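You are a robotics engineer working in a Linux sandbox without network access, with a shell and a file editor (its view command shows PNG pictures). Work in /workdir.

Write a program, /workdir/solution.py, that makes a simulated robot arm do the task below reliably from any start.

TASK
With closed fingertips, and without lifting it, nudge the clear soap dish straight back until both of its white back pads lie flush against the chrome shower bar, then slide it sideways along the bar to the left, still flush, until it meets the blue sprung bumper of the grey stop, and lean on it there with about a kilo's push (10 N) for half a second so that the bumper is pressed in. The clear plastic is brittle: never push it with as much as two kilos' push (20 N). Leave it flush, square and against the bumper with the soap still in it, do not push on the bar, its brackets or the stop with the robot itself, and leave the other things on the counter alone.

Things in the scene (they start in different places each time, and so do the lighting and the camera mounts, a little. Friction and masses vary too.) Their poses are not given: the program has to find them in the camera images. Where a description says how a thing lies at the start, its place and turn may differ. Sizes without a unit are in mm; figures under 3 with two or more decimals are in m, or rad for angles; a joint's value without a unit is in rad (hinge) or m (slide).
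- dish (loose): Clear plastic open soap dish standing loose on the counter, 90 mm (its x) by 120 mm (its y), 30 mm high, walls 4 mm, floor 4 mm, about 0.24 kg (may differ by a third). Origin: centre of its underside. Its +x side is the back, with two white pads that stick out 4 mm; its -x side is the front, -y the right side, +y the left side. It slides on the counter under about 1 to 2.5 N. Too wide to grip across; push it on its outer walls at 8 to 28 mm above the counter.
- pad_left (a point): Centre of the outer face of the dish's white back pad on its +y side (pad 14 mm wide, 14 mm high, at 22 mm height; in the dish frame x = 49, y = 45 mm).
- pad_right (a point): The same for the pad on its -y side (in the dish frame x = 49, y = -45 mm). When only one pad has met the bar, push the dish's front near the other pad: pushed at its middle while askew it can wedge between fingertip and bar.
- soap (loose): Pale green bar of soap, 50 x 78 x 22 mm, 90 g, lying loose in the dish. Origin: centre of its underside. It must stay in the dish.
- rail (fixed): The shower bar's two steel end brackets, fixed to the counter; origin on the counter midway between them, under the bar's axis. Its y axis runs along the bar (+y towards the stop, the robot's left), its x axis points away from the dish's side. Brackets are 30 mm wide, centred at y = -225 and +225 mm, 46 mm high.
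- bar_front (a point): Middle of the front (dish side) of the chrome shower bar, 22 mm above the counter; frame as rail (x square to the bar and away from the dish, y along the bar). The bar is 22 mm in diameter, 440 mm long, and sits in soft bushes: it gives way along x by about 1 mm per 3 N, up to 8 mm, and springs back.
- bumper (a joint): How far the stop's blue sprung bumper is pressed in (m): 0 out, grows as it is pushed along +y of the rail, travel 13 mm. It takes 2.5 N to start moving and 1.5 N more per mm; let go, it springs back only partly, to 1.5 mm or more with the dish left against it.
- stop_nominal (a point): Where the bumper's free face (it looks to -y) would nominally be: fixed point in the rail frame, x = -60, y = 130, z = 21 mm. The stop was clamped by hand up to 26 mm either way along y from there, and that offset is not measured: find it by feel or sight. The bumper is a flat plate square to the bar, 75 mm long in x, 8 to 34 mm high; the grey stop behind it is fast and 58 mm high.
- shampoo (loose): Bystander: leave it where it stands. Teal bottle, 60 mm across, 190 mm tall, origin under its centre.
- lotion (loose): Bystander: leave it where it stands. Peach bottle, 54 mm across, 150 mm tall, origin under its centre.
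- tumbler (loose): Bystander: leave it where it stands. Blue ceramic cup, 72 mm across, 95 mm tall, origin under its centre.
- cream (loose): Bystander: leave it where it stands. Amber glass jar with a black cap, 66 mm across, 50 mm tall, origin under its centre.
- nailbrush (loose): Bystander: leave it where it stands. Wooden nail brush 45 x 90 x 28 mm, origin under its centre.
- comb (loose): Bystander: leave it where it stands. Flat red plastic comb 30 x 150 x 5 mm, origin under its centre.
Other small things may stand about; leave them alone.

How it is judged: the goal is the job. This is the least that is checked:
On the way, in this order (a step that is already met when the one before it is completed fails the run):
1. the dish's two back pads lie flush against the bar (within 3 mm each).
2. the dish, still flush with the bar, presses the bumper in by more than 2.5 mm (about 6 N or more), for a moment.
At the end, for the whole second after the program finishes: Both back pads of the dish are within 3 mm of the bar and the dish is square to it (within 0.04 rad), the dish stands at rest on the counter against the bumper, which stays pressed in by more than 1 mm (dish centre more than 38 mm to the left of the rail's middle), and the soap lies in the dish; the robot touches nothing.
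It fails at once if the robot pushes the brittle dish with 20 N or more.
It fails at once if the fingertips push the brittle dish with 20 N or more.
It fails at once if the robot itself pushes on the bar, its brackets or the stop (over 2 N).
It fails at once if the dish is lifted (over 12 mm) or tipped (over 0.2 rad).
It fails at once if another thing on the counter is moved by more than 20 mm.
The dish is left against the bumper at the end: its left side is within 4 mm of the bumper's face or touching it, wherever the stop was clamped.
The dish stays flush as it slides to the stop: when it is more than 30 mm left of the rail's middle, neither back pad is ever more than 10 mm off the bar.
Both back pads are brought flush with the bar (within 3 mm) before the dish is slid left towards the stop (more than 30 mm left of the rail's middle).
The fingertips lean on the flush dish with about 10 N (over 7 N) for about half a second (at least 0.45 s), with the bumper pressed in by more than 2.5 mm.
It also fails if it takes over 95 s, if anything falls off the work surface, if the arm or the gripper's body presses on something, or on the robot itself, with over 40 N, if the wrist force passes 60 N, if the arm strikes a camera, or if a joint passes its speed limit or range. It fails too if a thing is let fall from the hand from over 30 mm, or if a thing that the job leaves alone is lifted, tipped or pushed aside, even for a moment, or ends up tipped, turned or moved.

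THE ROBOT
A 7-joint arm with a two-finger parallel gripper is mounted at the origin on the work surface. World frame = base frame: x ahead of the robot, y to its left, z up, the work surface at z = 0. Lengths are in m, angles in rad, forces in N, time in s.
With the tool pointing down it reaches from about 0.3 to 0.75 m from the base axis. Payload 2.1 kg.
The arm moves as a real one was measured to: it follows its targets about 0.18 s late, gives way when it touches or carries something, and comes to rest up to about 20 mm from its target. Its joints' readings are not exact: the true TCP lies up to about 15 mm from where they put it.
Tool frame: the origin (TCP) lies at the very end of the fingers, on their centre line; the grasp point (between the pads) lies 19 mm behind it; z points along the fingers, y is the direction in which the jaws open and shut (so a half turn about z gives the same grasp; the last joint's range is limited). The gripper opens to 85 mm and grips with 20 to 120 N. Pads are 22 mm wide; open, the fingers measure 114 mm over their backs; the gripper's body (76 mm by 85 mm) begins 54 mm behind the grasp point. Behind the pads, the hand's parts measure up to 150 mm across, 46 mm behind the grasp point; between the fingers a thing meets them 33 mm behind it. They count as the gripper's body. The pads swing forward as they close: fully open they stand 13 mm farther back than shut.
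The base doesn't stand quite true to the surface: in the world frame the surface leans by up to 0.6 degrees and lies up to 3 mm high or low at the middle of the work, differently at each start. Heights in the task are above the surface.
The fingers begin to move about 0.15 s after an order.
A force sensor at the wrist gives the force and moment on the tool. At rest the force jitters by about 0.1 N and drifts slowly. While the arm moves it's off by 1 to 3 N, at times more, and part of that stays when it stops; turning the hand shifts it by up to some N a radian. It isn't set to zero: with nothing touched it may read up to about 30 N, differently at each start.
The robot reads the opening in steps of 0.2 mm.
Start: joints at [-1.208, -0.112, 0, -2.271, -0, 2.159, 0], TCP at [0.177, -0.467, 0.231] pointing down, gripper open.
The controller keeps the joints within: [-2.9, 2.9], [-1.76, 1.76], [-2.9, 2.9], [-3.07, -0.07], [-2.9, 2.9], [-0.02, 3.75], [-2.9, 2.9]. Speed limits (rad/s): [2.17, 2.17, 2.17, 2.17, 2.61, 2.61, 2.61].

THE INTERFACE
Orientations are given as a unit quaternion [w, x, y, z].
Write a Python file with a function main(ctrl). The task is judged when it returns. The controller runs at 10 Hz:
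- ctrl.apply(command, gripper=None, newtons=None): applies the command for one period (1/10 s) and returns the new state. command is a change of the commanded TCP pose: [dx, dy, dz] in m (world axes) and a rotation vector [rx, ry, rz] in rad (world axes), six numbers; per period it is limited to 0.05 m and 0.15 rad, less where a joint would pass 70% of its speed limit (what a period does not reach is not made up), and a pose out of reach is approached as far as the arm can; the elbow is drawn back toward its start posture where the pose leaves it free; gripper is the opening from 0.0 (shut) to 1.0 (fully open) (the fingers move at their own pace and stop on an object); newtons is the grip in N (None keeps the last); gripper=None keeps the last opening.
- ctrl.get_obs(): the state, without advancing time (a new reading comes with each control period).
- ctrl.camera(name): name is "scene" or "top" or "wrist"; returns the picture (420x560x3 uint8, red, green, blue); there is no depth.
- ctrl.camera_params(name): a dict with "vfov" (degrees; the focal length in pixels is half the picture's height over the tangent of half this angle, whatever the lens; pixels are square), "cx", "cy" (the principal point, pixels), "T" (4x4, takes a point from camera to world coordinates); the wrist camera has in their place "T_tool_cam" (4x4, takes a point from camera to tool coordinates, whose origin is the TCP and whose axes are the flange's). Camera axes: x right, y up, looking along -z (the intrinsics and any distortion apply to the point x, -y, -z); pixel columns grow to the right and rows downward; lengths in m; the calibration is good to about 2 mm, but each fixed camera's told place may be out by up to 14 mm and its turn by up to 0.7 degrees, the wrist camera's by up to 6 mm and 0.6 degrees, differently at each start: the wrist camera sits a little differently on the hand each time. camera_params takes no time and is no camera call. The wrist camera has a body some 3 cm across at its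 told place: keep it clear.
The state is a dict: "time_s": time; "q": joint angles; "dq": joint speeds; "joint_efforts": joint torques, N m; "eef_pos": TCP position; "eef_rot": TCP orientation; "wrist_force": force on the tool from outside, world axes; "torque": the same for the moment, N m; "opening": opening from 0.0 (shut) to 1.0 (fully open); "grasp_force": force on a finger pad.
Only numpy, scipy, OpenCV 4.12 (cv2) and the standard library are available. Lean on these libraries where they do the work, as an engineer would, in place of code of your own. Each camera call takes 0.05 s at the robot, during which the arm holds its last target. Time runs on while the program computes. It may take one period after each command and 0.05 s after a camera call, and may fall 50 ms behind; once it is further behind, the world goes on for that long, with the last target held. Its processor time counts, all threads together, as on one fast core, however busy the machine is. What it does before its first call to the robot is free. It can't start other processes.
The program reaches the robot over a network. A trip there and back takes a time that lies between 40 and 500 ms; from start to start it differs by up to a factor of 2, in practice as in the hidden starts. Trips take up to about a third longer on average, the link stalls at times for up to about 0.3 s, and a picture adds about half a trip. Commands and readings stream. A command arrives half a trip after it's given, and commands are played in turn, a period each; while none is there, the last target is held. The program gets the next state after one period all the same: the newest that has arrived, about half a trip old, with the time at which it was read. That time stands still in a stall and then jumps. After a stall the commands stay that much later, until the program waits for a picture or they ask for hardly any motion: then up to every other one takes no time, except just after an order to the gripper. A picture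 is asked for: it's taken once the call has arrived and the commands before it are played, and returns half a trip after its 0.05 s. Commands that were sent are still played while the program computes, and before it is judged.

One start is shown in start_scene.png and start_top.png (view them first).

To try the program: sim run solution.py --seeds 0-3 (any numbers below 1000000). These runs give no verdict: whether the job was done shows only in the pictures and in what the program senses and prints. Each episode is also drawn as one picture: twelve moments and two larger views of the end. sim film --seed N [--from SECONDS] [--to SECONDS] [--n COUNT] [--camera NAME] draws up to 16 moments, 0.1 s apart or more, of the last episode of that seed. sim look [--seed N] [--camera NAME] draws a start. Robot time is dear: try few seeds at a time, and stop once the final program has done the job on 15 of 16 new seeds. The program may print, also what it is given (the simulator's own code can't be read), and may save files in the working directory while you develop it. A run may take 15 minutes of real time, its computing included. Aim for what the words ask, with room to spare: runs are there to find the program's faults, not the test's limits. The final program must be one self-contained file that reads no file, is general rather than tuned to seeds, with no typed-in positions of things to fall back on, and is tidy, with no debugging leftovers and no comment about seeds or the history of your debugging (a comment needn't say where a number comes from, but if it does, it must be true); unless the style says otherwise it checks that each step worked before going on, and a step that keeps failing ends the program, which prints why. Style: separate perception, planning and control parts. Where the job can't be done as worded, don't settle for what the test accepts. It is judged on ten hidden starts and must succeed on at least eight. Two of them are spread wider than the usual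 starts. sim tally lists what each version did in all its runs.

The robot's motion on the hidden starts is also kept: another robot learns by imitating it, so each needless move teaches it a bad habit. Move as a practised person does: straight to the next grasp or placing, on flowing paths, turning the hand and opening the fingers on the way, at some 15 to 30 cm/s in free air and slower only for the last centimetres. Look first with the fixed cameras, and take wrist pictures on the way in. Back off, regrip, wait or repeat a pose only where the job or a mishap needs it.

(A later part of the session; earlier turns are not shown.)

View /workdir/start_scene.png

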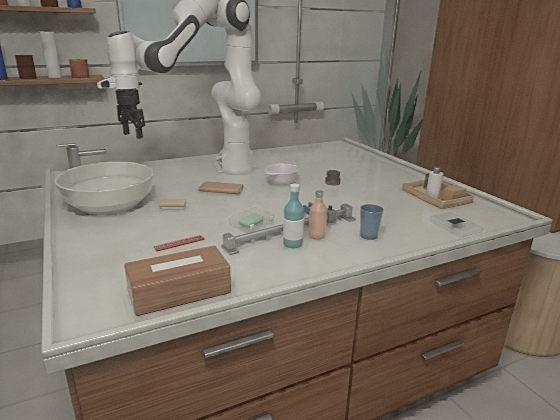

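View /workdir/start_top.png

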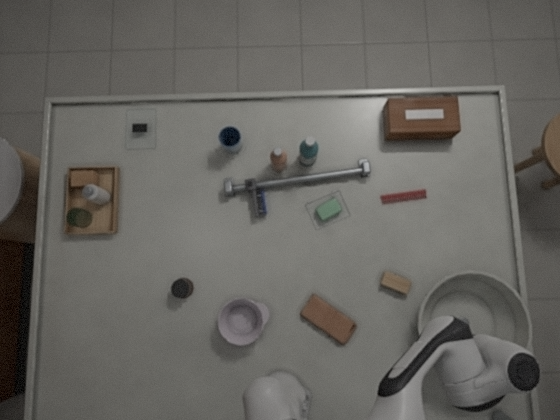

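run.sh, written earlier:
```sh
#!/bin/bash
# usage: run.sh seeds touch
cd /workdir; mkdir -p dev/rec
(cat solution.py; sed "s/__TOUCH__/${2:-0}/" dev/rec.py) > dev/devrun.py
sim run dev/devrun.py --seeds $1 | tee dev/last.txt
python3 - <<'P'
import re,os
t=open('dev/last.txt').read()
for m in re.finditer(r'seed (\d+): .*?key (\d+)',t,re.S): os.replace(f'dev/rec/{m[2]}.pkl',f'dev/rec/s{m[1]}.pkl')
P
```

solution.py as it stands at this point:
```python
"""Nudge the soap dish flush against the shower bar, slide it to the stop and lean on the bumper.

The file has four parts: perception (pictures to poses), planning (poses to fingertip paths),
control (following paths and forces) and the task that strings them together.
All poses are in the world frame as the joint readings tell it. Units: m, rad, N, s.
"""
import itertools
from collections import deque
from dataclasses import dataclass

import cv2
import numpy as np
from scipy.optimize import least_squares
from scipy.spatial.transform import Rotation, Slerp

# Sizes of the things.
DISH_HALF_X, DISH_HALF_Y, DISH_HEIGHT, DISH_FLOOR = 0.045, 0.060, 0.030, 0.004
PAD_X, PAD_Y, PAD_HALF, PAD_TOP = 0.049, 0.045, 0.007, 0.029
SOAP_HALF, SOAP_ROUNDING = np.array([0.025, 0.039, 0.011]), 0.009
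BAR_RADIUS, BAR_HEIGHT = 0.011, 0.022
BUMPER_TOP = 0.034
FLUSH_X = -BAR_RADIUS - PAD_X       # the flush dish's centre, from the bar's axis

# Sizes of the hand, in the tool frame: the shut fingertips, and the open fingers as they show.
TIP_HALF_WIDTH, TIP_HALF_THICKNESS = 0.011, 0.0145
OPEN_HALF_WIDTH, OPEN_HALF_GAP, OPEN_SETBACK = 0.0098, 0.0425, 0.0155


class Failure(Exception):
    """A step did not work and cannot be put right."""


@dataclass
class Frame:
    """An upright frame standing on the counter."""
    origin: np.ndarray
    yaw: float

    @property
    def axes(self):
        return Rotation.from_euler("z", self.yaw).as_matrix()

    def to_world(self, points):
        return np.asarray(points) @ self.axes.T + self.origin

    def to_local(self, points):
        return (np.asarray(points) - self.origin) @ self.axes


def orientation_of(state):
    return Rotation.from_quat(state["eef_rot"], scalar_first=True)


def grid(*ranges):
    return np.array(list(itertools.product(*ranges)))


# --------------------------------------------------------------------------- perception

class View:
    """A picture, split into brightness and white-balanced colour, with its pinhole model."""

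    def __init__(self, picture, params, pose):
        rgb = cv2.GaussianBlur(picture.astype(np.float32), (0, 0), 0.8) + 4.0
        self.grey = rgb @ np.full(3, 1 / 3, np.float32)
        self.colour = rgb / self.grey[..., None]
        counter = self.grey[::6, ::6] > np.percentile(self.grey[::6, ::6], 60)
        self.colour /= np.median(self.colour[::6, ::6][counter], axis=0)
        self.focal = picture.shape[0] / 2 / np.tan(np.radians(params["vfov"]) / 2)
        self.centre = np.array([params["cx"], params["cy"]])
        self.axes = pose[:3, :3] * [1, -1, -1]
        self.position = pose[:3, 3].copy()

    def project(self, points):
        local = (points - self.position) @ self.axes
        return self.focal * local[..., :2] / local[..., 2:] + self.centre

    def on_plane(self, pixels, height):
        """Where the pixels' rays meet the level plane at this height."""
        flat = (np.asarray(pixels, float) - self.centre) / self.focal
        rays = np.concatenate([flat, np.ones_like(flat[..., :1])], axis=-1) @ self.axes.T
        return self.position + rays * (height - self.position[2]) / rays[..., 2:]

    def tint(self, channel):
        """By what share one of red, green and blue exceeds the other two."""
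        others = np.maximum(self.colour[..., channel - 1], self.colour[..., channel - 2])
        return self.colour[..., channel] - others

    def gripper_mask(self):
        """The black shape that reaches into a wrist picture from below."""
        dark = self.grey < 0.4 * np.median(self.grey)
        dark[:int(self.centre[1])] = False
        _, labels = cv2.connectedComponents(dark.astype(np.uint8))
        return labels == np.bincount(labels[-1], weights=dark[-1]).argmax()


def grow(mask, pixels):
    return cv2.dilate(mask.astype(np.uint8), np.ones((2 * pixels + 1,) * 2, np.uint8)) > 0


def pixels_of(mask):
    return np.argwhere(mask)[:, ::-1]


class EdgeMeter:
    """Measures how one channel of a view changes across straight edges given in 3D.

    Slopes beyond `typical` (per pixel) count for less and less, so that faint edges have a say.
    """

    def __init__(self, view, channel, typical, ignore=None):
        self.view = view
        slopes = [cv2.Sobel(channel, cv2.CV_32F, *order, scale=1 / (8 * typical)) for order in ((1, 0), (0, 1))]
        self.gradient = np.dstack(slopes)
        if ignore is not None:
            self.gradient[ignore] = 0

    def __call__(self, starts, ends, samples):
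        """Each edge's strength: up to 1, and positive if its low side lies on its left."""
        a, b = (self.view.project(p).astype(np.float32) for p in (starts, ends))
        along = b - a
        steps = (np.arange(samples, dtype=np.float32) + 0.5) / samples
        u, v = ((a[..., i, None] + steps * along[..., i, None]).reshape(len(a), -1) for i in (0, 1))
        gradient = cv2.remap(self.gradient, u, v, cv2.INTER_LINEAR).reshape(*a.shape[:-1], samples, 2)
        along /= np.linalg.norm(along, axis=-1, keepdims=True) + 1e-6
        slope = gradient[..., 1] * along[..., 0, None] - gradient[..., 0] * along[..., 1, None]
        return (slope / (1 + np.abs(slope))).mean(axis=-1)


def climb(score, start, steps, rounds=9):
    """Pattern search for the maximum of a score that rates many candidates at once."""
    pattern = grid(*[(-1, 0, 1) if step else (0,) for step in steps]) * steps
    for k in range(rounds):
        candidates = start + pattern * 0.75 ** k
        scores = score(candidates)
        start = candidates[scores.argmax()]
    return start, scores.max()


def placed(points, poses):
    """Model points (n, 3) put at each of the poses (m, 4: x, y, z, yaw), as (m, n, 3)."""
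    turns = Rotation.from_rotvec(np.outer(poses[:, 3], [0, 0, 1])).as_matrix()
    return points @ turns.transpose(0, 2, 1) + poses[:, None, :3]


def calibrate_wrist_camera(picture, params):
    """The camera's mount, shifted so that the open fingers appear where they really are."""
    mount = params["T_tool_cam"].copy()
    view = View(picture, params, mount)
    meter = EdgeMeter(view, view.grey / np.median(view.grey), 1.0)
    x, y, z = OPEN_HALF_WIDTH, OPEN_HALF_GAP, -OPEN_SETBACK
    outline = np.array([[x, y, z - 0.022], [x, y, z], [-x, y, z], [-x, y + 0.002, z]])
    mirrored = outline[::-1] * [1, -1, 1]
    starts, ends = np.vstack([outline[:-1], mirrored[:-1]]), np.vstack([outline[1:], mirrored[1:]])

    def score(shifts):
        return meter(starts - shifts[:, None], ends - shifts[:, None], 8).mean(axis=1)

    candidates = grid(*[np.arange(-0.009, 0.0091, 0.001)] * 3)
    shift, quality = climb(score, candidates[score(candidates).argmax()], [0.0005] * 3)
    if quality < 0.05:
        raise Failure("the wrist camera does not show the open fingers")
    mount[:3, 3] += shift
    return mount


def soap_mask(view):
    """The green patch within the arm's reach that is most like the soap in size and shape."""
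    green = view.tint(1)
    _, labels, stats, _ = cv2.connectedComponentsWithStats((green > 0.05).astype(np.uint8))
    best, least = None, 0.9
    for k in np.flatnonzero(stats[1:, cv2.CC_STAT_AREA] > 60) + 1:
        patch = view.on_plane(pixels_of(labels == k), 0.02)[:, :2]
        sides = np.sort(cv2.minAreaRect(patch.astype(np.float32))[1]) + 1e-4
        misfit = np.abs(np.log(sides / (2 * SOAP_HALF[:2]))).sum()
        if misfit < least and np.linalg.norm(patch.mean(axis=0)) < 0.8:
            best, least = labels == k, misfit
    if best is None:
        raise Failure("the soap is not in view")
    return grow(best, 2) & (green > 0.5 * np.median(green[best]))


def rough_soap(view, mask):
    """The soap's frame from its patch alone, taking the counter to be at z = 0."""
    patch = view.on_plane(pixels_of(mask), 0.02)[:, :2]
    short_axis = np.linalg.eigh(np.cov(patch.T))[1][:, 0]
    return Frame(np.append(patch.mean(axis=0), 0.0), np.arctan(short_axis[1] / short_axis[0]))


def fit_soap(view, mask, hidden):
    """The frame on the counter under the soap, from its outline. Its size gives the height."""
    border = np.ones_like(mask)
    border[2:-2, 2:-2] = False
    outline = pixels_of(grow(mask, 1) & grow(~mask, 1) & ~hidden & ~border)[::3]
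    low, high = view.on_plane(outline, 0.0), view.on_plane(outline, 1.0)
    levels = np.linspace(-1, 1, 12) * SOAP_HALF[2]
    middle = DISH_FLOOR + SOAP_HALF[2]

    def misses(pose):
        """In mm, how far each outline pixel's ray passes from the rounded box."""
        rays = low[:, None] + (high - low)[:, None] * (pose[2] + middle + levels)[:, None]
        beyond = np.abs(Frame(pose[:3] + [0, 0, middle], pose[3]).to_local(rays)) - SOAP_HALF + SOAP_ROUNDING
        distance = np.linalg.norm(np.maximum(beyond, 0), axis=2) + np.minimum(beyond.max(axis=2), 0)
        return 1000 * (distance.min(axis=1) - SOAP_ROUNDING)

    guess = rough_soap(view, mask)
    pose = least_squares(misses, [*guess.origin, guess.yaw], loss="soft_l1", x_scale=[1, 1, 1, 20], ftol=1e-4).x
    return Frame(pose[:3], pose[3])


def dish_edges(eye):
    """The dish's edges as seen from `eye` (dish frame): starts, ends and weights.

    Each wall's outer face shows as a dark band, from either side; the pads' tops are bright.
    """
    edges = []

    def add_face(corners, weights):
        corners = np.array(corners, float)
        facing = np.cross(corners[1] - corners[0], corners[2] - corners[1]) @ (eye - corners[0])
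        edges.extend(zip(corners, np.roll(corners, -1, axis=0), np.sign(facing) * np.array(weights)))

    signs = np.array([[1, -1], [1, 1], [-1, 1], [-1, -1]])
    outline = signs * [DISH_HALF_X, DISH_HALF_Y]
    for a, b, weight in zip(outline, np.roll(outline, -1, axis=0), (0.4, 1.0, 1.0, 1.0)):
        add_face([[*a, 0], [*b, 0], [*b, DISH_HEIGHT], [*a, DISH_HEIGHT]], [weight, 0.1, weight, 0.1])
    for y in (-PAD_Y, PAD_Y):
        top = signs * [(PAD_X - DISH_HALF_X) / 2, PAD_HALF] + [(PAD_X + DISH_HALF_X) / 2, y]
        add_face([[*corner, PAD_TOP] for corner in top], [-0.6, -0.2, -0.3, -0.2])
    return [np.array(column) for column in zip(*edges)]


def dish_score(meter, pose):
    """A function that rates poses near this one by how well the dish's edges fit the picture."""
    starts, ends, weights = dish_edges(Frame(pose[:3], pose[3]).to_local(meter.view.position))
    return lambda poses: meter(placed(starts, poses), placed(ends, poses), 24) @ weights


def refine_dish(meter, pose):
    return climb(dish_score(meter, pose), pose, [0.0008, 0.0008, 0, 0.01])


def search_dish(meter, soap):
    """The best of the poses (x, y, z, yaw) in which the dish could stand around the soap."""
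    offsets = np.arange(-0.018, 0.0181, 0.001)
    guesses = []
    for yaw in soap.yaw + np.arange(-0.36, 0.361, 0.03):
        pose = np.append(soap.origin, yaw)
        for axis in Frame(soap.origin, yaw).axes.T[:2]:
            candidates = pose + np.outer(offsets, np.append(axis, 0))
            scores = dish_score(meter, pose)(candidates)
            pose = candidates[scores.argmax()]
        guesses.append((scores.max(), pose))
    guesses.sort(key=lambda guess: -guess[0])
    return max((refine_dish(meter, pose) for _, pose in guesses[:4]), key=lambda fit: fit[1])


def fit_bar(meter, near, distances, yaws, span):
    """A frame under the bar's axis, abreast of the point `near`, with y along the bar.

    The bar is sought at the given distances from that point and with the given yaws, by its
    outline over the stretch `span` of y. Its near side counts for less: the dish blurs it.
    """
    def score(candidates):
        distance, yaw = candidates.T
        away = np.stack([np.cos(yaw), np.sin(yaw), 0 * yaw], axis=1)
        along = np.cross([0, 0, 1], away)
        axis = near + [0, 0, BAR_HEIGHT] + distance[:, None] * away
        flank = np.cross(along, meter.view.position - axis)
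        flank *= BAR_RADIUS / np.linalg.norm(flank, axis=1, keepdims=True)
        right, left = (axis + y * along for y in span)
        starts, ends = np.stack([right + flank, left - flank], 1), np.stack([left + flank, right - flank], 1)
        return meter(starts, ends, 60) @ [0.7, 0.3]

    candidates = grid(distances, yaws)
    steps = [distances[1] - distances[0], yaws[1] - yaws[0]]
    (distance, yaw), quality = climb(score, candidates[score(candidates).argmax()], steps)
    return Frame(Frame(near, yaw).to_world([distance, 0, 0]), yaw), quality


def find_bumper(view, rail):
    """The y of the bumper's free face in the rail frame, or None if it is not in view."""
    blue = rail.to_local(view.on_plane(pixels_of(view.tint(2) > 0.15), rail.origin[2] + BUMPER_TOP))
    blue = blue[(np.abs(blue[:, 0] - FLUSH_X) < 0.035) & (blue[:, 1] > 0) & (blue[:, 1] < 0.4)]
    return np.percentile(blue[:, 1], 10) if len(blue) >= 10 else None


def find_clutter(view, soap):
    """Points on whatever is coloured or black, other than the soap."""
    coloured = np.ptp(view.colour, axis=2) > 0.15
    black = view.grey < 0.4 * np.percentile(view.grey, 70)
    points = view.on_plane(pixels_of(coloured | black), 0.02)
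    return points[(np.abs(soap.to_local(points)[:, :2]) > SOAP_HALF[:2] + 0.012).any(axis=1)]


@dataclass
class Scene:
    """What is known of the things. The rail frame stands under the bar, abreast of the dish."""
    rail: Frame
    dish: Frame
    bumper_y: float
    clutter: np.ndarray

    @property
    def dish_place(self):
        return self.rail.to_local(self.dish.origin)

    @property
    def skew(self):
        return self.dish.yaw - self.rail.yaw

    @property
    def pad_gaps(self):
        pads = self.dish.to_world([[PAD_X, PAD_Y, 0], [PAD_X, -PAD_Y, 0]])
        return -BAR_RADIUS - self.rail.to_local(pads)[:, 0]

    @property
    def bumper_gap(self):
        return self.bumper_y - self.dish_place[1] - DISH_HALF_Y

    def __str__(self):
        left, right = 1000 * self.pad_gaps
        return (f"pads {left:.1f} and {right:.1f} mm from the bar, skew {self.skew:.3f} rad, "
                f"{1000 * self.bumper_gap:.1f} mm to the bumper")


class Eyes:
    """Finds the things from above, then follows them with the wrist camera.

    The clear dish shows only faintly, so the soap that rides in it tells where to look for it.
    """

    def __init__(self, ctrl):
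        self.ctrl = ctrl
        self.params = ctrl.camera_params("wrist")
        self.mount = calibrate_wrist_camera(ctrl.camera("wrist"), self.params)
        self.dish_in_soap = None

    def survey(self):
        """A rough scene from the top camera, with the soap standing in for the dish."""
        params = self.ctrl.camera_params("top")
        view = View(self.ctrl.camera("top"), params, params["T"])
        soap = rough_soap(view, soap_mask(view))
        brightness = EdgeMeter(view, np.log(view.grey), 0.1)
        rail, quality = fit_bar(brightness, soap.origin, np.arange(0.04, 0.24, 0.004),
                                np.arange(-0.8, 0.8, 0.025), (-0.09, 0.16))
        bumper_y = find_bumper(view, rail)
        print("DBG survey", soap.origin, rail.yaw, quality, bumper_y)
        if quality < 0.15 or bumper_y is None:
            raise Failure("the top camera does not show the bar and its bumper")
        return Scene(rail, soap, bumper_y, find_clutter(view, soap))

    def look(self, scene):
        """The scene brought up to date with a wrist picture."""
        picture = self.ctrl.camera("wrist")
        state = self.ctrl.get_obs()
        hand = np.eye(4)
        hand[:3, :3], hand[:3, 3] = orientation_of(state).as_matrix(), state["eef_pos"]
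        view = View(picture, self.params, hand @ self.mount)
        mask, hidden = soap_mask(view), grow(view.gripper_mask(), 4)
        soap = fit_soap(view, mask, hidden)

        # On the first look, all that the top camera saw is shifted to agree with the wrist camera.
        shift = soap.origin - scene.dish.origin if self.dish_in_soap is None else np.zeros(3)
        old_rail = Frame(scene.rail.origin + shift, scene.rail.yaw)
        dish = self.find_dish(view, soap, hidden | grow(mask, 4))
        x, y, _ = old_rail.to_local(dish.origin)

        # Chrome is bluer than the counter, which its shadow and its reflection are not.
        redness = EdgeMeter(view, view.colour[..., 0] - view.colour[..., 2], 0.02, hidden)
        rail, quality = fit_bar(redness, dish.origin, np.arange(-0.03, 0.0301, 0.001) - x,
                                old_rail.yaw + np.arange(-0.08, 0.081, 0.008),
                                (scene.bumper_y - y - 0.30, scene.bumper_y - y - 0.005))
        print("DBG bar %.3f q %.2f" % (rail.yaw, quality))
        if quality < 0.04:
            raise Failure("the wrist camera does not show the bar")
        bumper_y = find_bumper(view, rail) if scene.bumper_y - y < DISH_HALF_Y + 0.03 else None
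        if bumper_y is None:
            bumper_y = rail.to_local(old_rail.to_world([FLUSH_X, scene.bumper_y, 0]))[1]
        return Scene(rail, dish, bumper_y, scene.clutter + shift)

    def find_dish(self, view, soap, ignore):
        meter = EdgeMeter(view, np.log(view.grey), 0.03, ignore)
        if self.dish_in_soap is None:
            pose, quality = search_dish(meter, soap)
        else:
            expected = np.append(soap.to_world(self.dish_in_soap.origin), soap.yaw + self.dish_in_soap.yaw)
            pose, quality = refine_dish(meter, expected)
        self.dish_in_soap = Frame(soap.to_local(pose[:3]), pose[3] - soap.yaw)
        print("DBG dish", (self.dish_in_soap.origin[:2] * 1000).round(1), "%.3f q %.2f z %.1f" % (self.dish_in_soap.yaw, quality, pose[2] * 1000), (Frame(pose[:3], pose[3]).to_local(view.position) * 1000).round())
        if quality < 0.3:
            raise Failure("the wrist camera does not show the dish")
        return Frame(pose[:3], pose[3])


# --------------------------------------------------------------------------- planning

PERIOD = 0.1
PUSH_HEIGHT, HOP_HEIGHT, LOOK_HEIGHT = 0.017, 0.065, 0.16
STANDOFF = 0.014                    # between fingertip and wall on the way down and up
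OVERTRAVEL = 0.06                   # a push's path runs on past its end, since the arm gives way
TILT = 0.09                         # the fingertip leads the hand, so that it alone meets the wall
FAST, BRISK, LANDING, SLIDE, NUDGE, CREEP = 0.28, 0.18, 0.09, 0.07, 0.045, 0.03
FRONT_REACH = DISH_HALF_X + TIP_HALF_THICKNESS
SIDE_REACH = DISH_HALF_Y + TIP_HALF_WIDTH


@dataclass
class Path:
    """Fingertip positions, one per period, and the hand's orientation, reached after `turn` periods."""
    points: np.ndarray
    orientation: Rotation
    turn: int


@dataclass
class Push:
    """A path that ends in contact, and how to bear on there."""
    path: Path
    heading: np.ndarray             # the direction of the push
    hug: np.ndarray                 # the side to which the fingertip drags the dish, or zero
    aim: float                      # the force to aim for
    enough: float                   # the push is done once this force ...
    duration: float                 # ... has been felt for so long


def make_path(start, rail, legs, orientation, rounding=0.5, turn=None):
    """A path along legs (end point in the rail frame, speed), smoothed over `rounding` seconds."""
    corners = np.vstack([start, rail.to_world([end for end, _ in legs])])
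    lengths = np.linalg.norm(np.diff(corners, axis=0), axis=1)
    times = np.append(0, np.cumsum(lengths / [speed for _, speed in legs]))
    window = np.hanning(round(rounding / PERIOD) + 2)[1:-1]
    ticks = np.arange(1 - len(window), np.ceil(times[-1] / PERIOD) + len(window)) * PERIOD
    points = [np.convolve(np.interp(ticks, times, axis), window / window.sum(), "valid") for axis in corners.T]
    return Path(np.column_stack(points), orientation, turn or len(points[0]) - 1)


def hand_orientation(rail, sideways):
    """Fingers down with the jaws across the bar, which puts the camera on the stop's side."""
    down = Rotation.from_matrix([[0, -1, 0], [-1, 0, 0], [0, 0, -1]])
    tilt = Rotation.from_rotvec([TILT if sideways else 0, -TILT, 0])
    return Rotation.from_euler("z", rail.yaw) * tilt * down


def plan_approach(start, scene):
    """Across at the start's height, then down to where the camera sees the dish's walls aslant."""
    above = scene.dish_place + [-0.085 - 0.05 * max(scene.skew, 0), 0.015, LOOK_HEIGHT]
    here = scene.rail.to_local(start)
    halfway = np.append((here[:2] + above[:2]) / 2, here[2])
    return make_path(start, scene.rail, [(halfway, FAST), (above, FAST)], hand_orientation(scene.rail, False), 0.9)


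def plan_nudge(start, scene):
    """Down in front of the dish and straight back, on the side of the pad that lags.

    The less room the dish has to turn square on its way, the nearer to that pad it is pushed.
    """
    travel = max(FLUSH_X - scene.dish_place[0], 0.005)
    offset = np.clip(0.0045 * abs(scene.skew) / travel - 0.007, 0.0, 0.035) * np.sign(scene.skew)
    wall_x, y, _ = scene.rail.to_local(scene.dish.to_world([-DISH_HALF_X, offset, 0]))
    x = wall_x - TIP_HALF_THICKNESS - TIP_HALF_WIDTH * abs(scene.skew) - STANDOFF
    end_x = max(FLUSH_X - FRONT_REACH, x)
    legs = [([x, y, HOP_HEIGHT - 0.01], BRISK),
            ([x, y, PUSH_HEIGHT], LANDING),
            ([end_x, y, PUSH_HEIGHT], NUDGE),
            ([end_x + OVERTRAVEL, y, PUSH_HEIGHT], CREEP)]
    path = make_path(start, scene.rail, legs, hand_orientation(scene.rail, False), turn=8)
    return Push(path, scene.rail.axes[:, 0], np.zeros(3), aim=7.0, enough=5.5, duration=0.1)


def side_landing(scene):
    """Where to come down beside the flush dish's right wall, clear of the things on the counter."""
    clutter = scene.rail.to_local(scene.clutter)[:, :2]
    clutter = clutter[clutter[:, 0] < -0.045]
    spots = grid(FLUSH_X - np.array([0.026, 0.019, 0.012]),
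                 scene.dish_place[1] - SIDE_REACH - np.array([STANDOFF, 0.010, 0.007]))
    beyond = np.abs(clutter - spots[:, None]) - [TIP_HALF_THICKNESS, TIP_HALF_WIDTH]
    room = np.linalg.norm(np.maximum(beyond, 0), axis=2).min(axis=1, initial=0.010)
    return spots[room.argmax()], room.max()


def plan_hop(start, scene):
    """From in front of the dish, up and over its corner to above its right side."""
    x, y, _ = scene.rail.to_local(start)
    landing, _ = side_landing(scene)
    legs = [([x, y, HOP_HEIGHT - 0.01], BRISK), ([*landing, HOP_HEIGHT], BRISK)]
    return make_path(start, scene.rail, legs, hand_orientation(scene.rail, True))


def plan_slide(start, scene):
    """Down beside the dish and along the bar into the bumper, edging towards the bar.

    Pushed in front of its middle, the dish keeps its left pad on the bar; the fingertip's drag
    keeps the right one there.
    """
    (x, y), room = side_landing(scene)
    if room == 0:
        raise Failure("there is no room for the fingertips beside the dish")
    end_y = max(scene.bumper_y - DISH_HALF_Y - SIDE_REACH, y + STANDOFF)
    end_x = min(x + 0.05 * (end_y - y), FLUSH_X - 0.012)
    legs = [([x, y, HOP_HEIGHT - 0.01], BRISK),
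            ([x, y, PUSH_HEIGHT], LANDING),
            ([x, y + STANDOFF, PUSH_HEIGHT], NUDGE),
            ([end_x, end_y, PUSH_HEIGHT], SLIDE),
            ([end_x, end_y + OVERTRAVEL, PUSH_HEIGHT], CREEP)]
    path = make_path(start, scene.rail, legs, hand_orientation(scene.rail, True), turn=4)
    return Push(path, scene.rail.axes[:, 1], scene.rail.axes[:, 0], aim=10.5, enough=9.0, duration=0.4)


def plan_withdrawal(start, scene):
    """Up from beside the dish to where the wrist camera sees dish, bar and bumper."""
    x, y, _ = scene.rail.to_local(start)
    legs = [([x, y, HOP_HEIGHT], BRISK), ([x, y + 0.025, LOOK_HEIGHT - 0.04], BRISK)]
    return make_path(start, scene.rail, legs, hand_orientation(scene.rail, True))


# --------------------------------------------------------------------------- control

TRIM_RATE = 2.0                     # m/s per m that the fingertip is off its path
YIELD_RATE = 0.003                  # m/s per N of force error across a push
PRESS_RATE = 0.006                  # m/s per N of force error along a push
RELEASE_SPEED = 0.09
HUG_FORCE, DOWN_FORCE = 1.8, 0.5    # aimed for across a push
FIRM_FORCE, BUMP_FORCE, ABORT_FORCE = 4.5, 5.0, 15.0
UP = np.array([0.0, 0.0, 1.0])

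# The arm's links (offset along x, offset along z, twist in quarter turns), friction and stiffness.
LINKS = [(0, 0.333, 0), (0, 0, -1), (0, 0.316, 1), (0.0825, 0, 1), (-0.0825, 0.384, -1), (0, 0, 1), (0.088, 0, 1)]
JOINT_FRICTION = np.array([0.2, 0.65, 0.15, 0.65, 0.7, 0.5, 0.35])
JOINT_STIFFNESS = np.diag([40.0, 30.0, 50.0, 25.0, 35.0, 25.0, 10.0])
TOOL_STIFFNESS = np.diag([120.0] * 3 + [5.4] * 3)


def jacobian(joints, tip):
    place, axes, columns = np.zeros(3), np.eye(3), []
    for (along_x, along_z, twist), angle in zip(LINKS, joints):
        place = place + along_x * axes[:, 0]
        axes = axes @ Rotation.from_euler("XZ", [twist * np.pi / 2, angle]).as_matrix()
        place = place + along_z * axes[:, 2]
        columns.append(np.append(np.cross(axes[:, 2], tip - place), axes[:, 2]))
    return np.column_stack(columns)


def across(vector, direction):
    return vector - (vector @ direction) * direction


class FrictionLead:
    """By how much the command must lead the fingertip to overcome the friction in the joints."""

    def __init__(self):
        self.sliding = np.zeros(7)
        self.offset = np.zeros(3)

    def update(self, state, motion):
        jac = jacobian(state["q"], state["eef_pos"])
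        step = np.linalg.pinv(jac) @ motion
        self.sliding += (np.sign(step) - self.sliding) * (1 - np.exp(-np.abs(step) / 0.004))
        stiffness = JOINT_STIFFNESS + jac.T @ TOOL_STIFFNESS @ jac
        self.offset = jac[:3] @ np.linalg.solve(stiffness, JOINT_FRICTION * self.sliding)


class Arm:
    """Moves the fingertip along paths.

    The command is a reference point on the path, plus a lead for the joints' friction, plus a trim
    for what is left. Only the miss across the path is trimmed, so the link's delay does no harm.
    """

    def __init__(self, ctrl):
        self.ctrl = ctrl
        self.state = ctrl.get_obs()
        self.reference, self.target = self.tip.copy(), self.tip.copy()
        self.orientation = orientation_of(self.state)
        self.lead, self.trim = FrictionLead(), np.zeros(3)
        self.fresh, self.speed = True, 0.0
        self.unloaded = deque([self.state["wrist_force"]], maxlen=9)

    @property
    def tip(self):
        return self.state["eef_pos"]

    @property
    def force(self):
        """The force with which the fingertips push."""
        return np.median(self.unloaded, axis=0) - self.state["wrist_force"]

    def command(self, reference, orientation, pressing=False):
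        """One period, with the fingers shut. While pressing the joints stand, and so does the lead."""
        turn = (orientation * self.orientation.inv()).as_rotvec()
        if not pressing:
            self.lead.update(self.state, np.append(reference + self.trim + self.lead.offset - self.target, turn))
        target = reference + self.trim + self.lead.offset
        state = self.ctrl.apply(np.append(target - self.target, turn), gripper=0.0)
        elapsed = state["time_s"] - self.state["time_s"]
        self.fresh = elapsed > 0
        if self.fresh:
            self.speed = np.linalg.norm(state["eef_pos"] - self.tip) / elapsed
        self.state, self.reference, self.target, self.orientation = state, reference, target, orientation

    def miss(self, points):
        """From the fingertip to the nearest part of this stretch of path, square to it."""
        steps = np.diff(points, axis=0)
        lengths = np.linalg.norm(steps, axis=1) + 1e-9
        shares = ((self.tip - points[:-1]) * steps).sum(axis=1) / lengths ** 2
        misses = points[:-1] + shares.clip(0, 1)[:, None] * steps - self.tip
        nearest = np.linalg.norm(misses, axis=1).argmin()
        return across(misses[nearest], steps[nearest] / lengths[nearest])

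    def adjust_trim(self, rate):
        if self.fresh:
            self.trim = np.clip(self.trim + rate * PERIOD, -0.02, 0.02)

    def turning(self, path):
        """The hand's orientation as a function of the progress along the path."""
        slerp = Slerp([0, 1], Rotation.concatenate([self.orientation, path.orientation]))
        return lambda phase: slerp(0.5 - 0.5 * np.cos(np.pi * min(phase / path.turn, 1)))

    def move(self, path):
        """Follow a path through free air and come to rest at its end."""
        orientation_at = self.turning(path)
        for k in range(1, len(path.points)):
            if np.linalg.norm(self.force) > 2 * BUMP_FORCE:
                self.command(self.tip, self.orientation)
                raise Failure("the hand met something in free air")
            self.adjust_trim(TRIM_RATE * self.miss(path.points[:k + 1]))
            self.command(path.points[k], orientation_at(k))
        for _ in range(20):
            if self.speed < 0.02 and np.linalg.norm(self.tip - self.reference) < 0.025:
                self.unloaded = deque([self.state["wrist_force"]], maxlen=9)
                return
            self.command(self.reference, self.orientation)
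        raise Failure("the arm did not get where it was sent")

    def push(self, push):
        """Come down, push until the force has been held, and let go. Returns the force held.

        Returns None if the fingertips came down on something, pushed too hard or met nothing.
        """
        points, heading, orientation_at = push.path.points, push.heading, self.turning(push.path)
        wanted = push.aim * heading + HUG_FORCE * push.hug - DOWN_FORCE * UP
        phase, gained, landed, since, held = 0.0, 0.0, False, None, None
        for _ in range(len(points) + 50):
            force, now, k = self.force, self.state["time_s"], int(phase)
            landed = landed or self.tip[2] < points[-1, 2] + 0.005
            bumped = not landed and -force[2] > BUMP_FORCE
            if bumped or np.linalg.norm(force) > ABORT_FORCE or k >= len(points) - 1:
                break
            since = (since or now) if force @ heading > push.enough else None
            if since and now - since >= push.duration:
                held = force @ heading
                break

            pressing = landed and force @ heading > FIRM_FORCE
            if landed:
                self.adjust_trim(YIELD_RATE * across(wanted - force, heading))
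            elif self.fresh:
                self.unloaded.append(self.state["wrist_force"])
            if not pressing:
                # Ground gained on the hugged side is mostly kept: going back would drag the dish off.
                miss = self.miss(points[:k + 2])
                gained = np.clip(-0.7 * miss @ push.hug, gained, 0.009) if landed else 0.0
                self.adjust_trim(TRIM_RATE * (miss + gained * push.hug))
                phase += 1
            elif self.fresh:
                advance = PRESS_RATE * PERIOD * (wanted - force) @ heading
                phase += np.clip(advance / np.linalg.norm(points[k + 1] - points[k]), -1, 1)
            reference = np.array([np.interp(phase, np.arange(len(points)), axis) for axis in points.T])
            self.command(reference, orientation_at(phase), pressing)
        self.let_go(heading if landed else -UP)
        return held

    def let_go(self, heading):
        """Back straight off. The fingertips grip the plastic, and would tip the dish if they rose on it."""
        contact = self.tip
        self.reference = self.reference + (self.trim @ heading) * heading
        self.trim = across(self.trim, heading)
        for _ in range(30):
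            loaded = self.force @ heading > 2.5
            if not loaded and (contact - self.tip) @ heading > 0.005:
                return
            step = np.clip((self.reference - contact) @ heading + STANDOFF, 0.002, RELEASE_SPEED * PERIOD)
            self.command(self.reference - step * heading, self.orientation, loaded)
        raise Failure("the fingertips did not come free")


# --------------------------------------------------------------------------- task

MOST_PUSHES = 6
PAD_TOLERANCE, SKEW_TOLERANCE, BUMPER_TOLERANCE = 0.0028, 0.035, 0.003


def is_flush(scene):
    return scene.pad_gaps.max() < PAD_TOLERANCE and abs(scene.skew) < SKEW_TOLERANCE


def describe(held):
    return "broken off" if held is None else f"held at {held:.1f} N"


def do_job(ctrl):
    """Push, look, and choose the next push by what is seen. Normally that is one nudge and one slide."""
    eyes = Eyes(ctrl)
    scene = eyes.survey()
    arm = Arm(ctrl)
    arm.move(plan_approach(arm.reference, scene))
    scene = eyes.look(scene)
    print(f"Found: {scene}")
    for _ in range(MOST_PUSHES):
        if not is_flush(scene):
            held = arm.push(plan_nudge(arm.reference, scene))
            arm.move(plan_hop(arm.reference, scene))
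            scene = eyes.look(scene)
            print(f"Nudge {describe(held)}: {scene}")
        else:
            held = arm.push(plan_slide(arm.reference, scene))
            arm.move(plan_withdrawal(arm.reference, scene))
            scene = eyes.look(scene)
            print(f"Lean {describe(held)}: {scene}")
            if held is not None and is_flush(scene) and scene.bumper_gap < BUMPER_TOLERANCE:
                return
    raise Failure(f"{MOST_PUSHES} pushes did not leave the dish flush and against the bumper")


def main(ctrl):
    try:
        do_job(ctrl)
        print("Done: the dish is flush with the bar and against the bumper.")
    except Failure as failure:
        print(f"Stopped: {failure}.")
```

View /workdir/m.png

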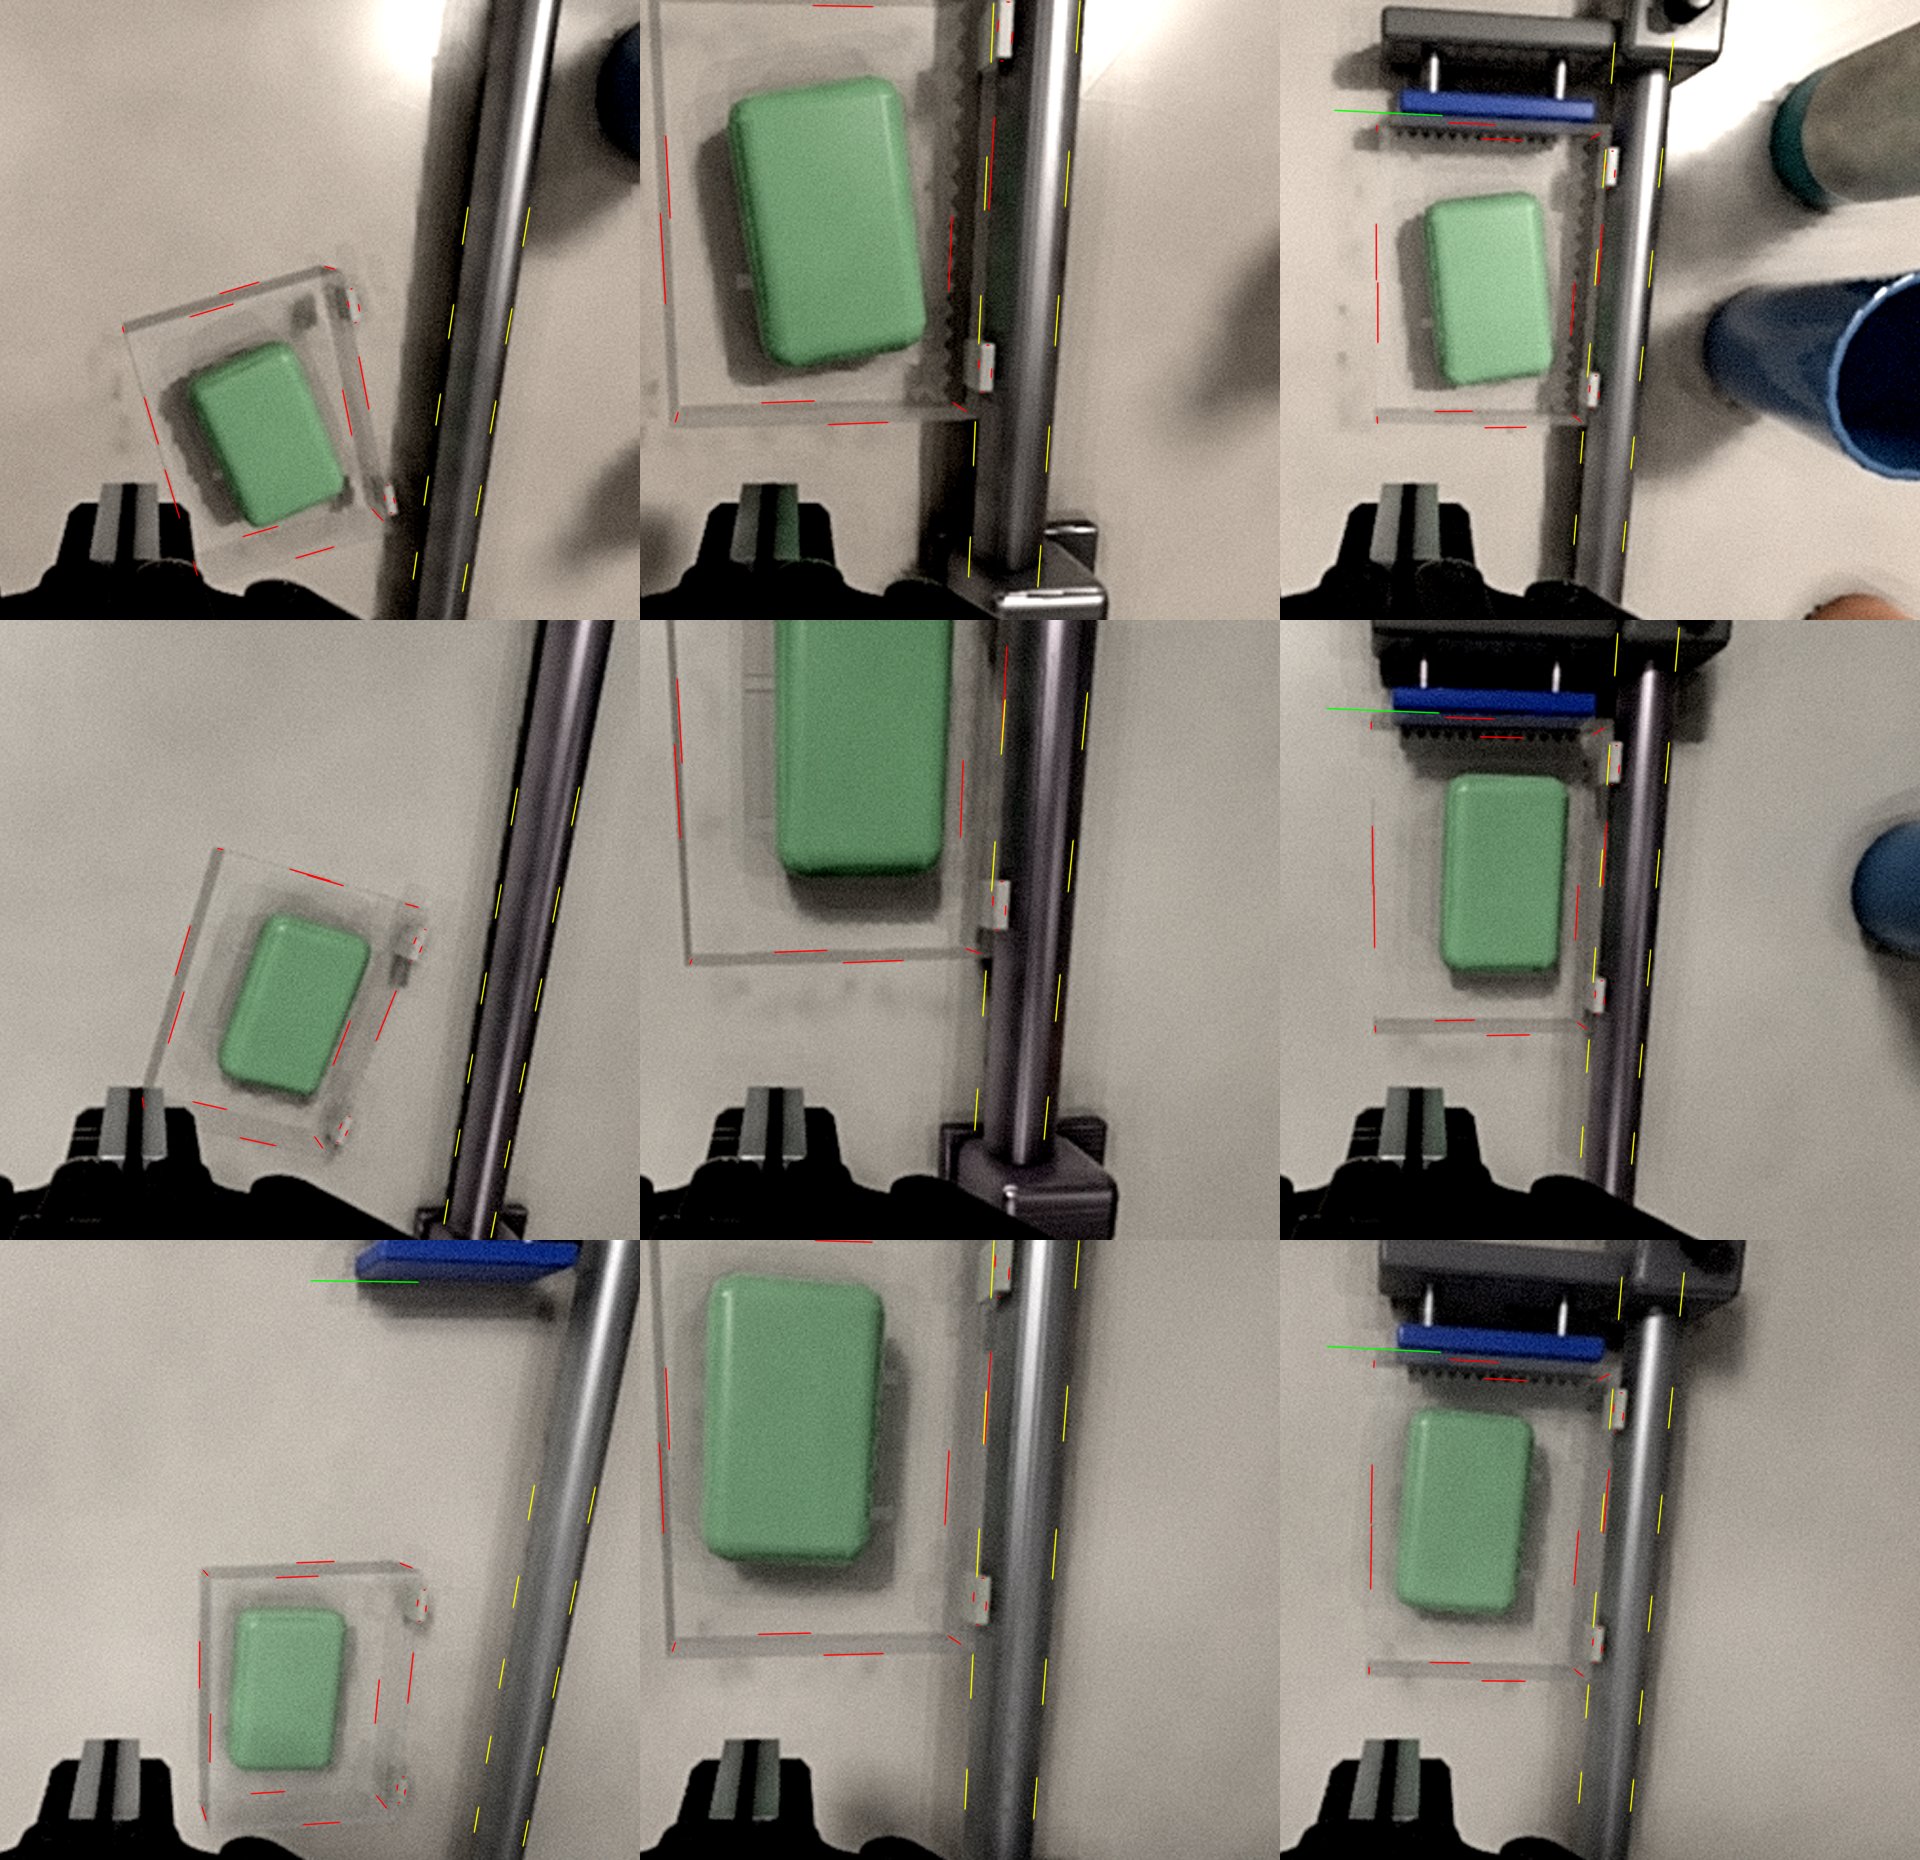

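```bash
cd /workdir; python3 - <<'E'
s=open('solution.py').read()
a=s.index("        x, y, _ = old_rail.to_local(dish.origin)"); b=s.index("        bumper_y = find_bumper(view, rail) if")
s=s[:a]+'''        to_bumper = scene.bumper_y - old_rail.to_local(dish.origin)[1]
        rail = self.find_rail(view, old_rail, dish, (to_bumper - 0.30, to_bumper - 0.005), hidden)
'''+s[b:]
s=s.replace("if scene.bumper_y - y < DISH_HALF_Y + 0.03 else None","if to_bumper < DISH_HALF_Y + 0.03 else None")
s=s.replace('''        return Frame(pose[:3], pose[3])


# ------------------------------------------------''','''        return Frame(pose[:3], pose[3])

    @staticmethod
    def find_rail(view, rail, dish, span, ignore):
        """First by colour, which shadows and reflections do not share, then finely by brightness."""
        redness = EdgeMeter(view, view.colour[..., 0] - view.colour[..., 2], 0.02, ignore)
        brightness = EdgeMeter(view, np.log(view.grey), 0.1, ignore)
        for meter, shifts, turns in ((redness, np.linspace(-0.035, 0.035, 71), np.linspace(-0.08, 0.08, 21)),
                                     (brightness, np.linspace(-0.002, 0.002, 9), np.linspace(-0.02, 0.02, 11))):
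            distance = -rail.to_local(dish.origin)[0]
            rail, quality = fit_bar(meter, dish.origin, distance + shifts, rail.yaw + turns, span)
            print("DBG bar %.1f %.3f q %.2f" % (1000*rail.to_local(dish.origin)[0], rail.yaw, quality))
            if meter is redness and quality < 0.03:
                raise Failure("the wrist camera does not show the bar")
        return rail


# ------------------------------------------------''')
s=s.replace("black = view.grey < 0.4 *","black = view.grey < 0.3 *")
open('solution.py','w').write(s)
E
python3 dev/replay.py 21 5 1 0 | grep -v "dish\|survey"; dev/run.sh 9,11,17,27 0 | cut -c1-220
```

```text
seed 21 touch 0.01055374419622809
DBG bar -91.1 -0.161 q 0.18
DBG bar -93.3 -0.137 q 0.17
    pads 46.7 and 23.3 mm from the bar, skew 0.263 rad, 168.8 mm to the bumper z 11.1 t 0.27
DBG bar -58.7 -0.136 q 0.07
DBG bar -60.3 -0.131 q 0.14
    pads -0.4 and 1.0 mm from the bar, skew -0.016 rad, 182.8 mm to the bumper z 9.2 t 0.15
DBG bar -58.4 -0.148 q 0.17
DBG bar -60.2 -0.146 q 0.24
    pads 0.6 and -0.3 mm from the bar, skew 0.010 rad, 1.4 mm to the bumper z 9.5 t 0.11
seed 5 touch 0.0077652446837485
DBG bar -107.9 -0.083 q 0.27
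DBG bar -110.0 -0.081 q 0.28
    pads 39.7 and 63.9 mm from the bar, skew -0.273 rad, 134.1 mm to the bumper z 6.1 t 0.28
DBG bar -60.3 -0.095 q 0.09
DBG bar -61.8 -0.086 q 0.19
    pads 2.4 and 1.1 mm from the bar, skew 0.014 rad, 128.8 mm to the bumper z 3.7 t 0.12
DBG bar -58.5 -0.085 q 0.17
DBG bar -60.1 -0.080 q 0.40
    pads 0.3 and -0.2 mm from the bar, skew 0.006 rad, 0.3 mm to the bumper z 8.5 t 0.12
seed 1 touch 0.008085012444807946
DBG bar -106.4 0.210 q 0.28
DBG bar -108.0 0.208 q 0.51
    pads 48.8 and 47.2 mm from the bar, skew 0.018 rad, 109.0 mm to the bumper z 6.6 t 0.33
DBG bar -59.6 0.213 q 0.10
DBG bar -61.0 0.203 q 0.17
    pads 0.8 and 1.2 mm from the bar, skew -0.005 rad, 116.8 mm to the bumper z 4.2 t 0.13
DBG bar -58.7 0.208 q 0.15
DBG bar -60.8 0.197 q 0.24
    pads 1.0 and 0.7 mm from the bar, skew 0.004 rad, 1.5 mm to the bumper z 5.0 t 0.10
seed 0 touch 0.01037794265841805
DBG bar -92.8 -0.178 q 0.26
DBG bar -94.9 -0.170 q 0.39
    pads 35.9 and 34.0 mm from the bar, skew 0.021 rad, 158.6 mm to the bumper z 8.1 t 0.25
DBG bar -59.2 -0.181 q 0.08
DBG bar -61.4 -0.173 q 0.16
    pads 1.3 and 1.5 mm from the bar, skew -0.002 rad, 161.0 mm to the bumper z 6.5 t 0.12
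DBG bar -60.7 -0.203 q 0.21
DBG bar -61.0 -0.175 q 0.33
    pads 0.6 and 1.5 mm from the bar, skew -0.011 rad, 1.4 mm to the bumper z 9.1 t 0.11
seed 9: ran (17.21 s, 0.06 s of it while the program computed)
  peaks (forces smoothed over 0.04 s; joint_speed as a share of its limit): {'wrist_N': 10.68, 'joint_speed': 0.27}
  printed:
    DBG survey [ 0.5014 -0.0776  0.    ] 0.106111145019532 0.5438308894634246 0.19290303584731922
    DBG dish [0.9 0.8] 0.150 q 3.26 z 6.0 [-111.   71.  294.]
    DBG bar -92.9 0.129 q 0.26
    DBG bar -94.8 0.135 q 0.25
    Found: pads 23.9 and 49.8 mm from the bar, skew -0.292 rad, 131.4 mm to the bumper
    DBG dish [ 1.1 -0.6] 0.144 q 2.85 z 4.4 [-36. -28. 209.]
    DBG bar -59.9 0.130 q 0.07
    DBG bar -61.2 0.133 q 0.14
    Nudge held at 7.8 N: pads 1.0 and 1.3 mm from the bar, skew -0.003 rad, 123.0 mm to the bumper
    DBG dish [ 1.3 -0.8] 0.141 q 4.26 z 5.8 [-37.   5. 265.]
    DBG bar -58.5 0.121 q 0.12
    DBG bar -60.0 0.126 q 0.31
    Lean held at 10.9 N: pads -0.1 and -0.0 mm from the bar, skew -0.001 rad, 1.2 mm to the bumper
    Done: the dish is flush with the bar and against the bumper.
    key 75665019
seed 11: ran (33.14 s, 0.12 s of it while the program computed)
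  peaks (forces smoothed over 0.04 s; joint_speed as a share of its limit): {'wrist_N': 11.85, 'joint_speed': 0.39}
  printed:
    DBG survey [ 0.3801 -0.2023  0.    ] -0.1801532745361323 0.5037348419427872 0.23496848672868026
    DBG dish [-2.5  2.5] -0.057 q 3.84 z 4.8 [-105.  131.  297.]
    DBG bar -93.2 -0.171 q 0.14
    DBG bar -95.8 -0.150 q 0.26
    Found: pads 48.3 and 26.3 mm from the bar, skew 0.246 rad, 171.9 mm to the bumper
    DBG dish [-1.6  2.2] -0.052 q 3.88 z 1.5 [-23.  -0. 214.]
    DBG bar -65.6 -0.215 q 0.05
    DBG bar -67.3 -0.199 q 0.06
    Nudge held at 7.1 N: pads 10.7 and 4.1 mm from the bar, skew 0.073 rad, 184.4 mm to the bumper
    DBG dish [-1.8  1.3] -0.051 q 2.86 z 1.5 [-34. -14. 208.]
    DBG bar -58.4 -0.229 q 0.03
    DBG bar -61.3 -0.194 q 0.07
    Nudge held at 6.7 N: pads 2.2 and 0.3 mm from the bar, skew 0.021 rad, 186.6 mm to the bumper
    DBG dish [-1.8  1.5] -0.053 q 4.73 z 0.6 [-32.   8. 273.]
    DBG bar -61.1 -0.159 q 0.10
    DBG bar -62.2 -0.152 q 0.15
    Lean held at 11.8 N: pads 1.1 and 3.2 mm from the bar, skew -0.024 rad, -0.7 mm to the bumper
    DBG dish [-1.8  1.8] -0.053 q 3.34 z 0.2 [-35. -17. 213.]
    DBG bar -61.8 -0.198 q 0.10
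    DBG bar -61.8 -0.170 q 0.24
    Nudge held at 7.1 N: pads 1.5 and 2.1 mm from the bar, skew -0.007 rad, -2.9 mm to the bumper
    DBG dish [-2.   1.8] -0.050 q 3.87 z 0.6 [-41.   9. 272.]
    DBG bar -62.3 -0.198 q 0.10
    DBG bar -62.1 -0.169 q 0.15
    Lean held at 10.7 N: pads 1.8 and 2.3 mm from the bar, skew -0.006 rad, -1.0 mm to the bumper
    Done: the dish is flush with the bar and against the bumper.
    key 73805022
seed 17: ran (17.28 s, 0.06 s of it while the program computed)
  peaks (forces smoothed over 0.04 s; joint_speed as a share of its limit): {'wrist_N': 10.53, 'joint_speed': 0.38}
  printed:
    DBG survey [ 0.3979 -0.1821  0.    ] -0.05732421874999938 0.5110044091939926 0.21038600767642154
    DBG dish [6.9 6.2] 0.120 q 3.16 z 4.4 [-113.  120.  293.]
    DBG bar -109.0 -0.046 q 0.20
    DBG bar -111.1 -0.021 q 0.16
    Found: pads 56.8 and 46.1 mm from the bar, skew 0.119 rad, 141.9 mm to the bumper
    DBG dish [7.8 4.1] 0.128 q 2.75 z 3.5 [-29. -17. 206.]
    DBG bar -60.2 -0.054 q 0.07
    DBG bar -61.0 -0.043 q 0.17
    Nudge held at 7.5 N: pads 1.2 and 0.8 mm from the bar, skew 0.005 rad, 149.8 mm to the bumper
    DBG dish [7.5 4.2] 0.126 q 4.82 z 5.0 [-30.   4. 264.]
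    DBG bar -58.5 -0.011 q 0.12
    DBG bar -60.6 -0.042 q 0.35
    Lean held at 10.6 N: pads 0.5 and 0.6 mm from the bar, skew -0.001 rad, 1.0 mm to the bumper
    Done: the dish is flush with the bar and against the bumper.
    key 74415780
seed 27: ran (18.26 s, 0.06 s of it while the program computed)
  peaks (forces smoothed over 0.04 s; joint_speed as a share of its limit): {'wrist_N': 11.32, 'joint_speed': 0.3}
  printed:
    DBG survey [ 0.4765 -0.2586  0.    ] -0.07129096984863222 0.598987916111946 0.28457594472265074
    DBG dish [-6.9  3. ] -0.110 q 4.08 z 4.7 [-99.  80. 298.]
    DBG bar -100.1 -0.051 q 0.16
    DBG bar -100.7 -0.051 q 0.21
    Found: pads 35.4 and 46.8 mm from the bar, skew -0.127 rad, 221.0 mm to the bumper
    DBG dish [-7.2  2. ] -0.107 q 3.00 z 6.3 [-32. -22. 208.]
    DBG bar -61.1 -0.050 q 0.04
    DBG bar -61.2 -0.048 q 0.05
    Nudge held at 7.2 N: pads 1.0 and 1.3 mm from the bar, skew -0.003 rad, 217.1 mm to the bumper
    DBG dish [-7.5  1.4] -0.104 q 4.18 z 8.2 [-39.   4. 269.]
    DBG bar -60.7 -0.055 q 0.17
    DBG bar -61.8 -0.057 q 0.08
    Lean held at 10.9 N: pads 1.9 and 1.7 mm from the bar, skew 0.002 rad, 0.4 mm to the bumper
    Done: the dish is flush with the bar and against the bumper.
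    key 74680173
seed 9 drawn, picture: /workdir/pics/film_14_9.png
seed 11 drawn, picture: /workdir/pics/film_14_11.png
seed 17 drawn, picture: /workdir/pics/film_14_17.png
seed 27 drawn, picture: /workdir/pics/film_14_27.png
4 run
```

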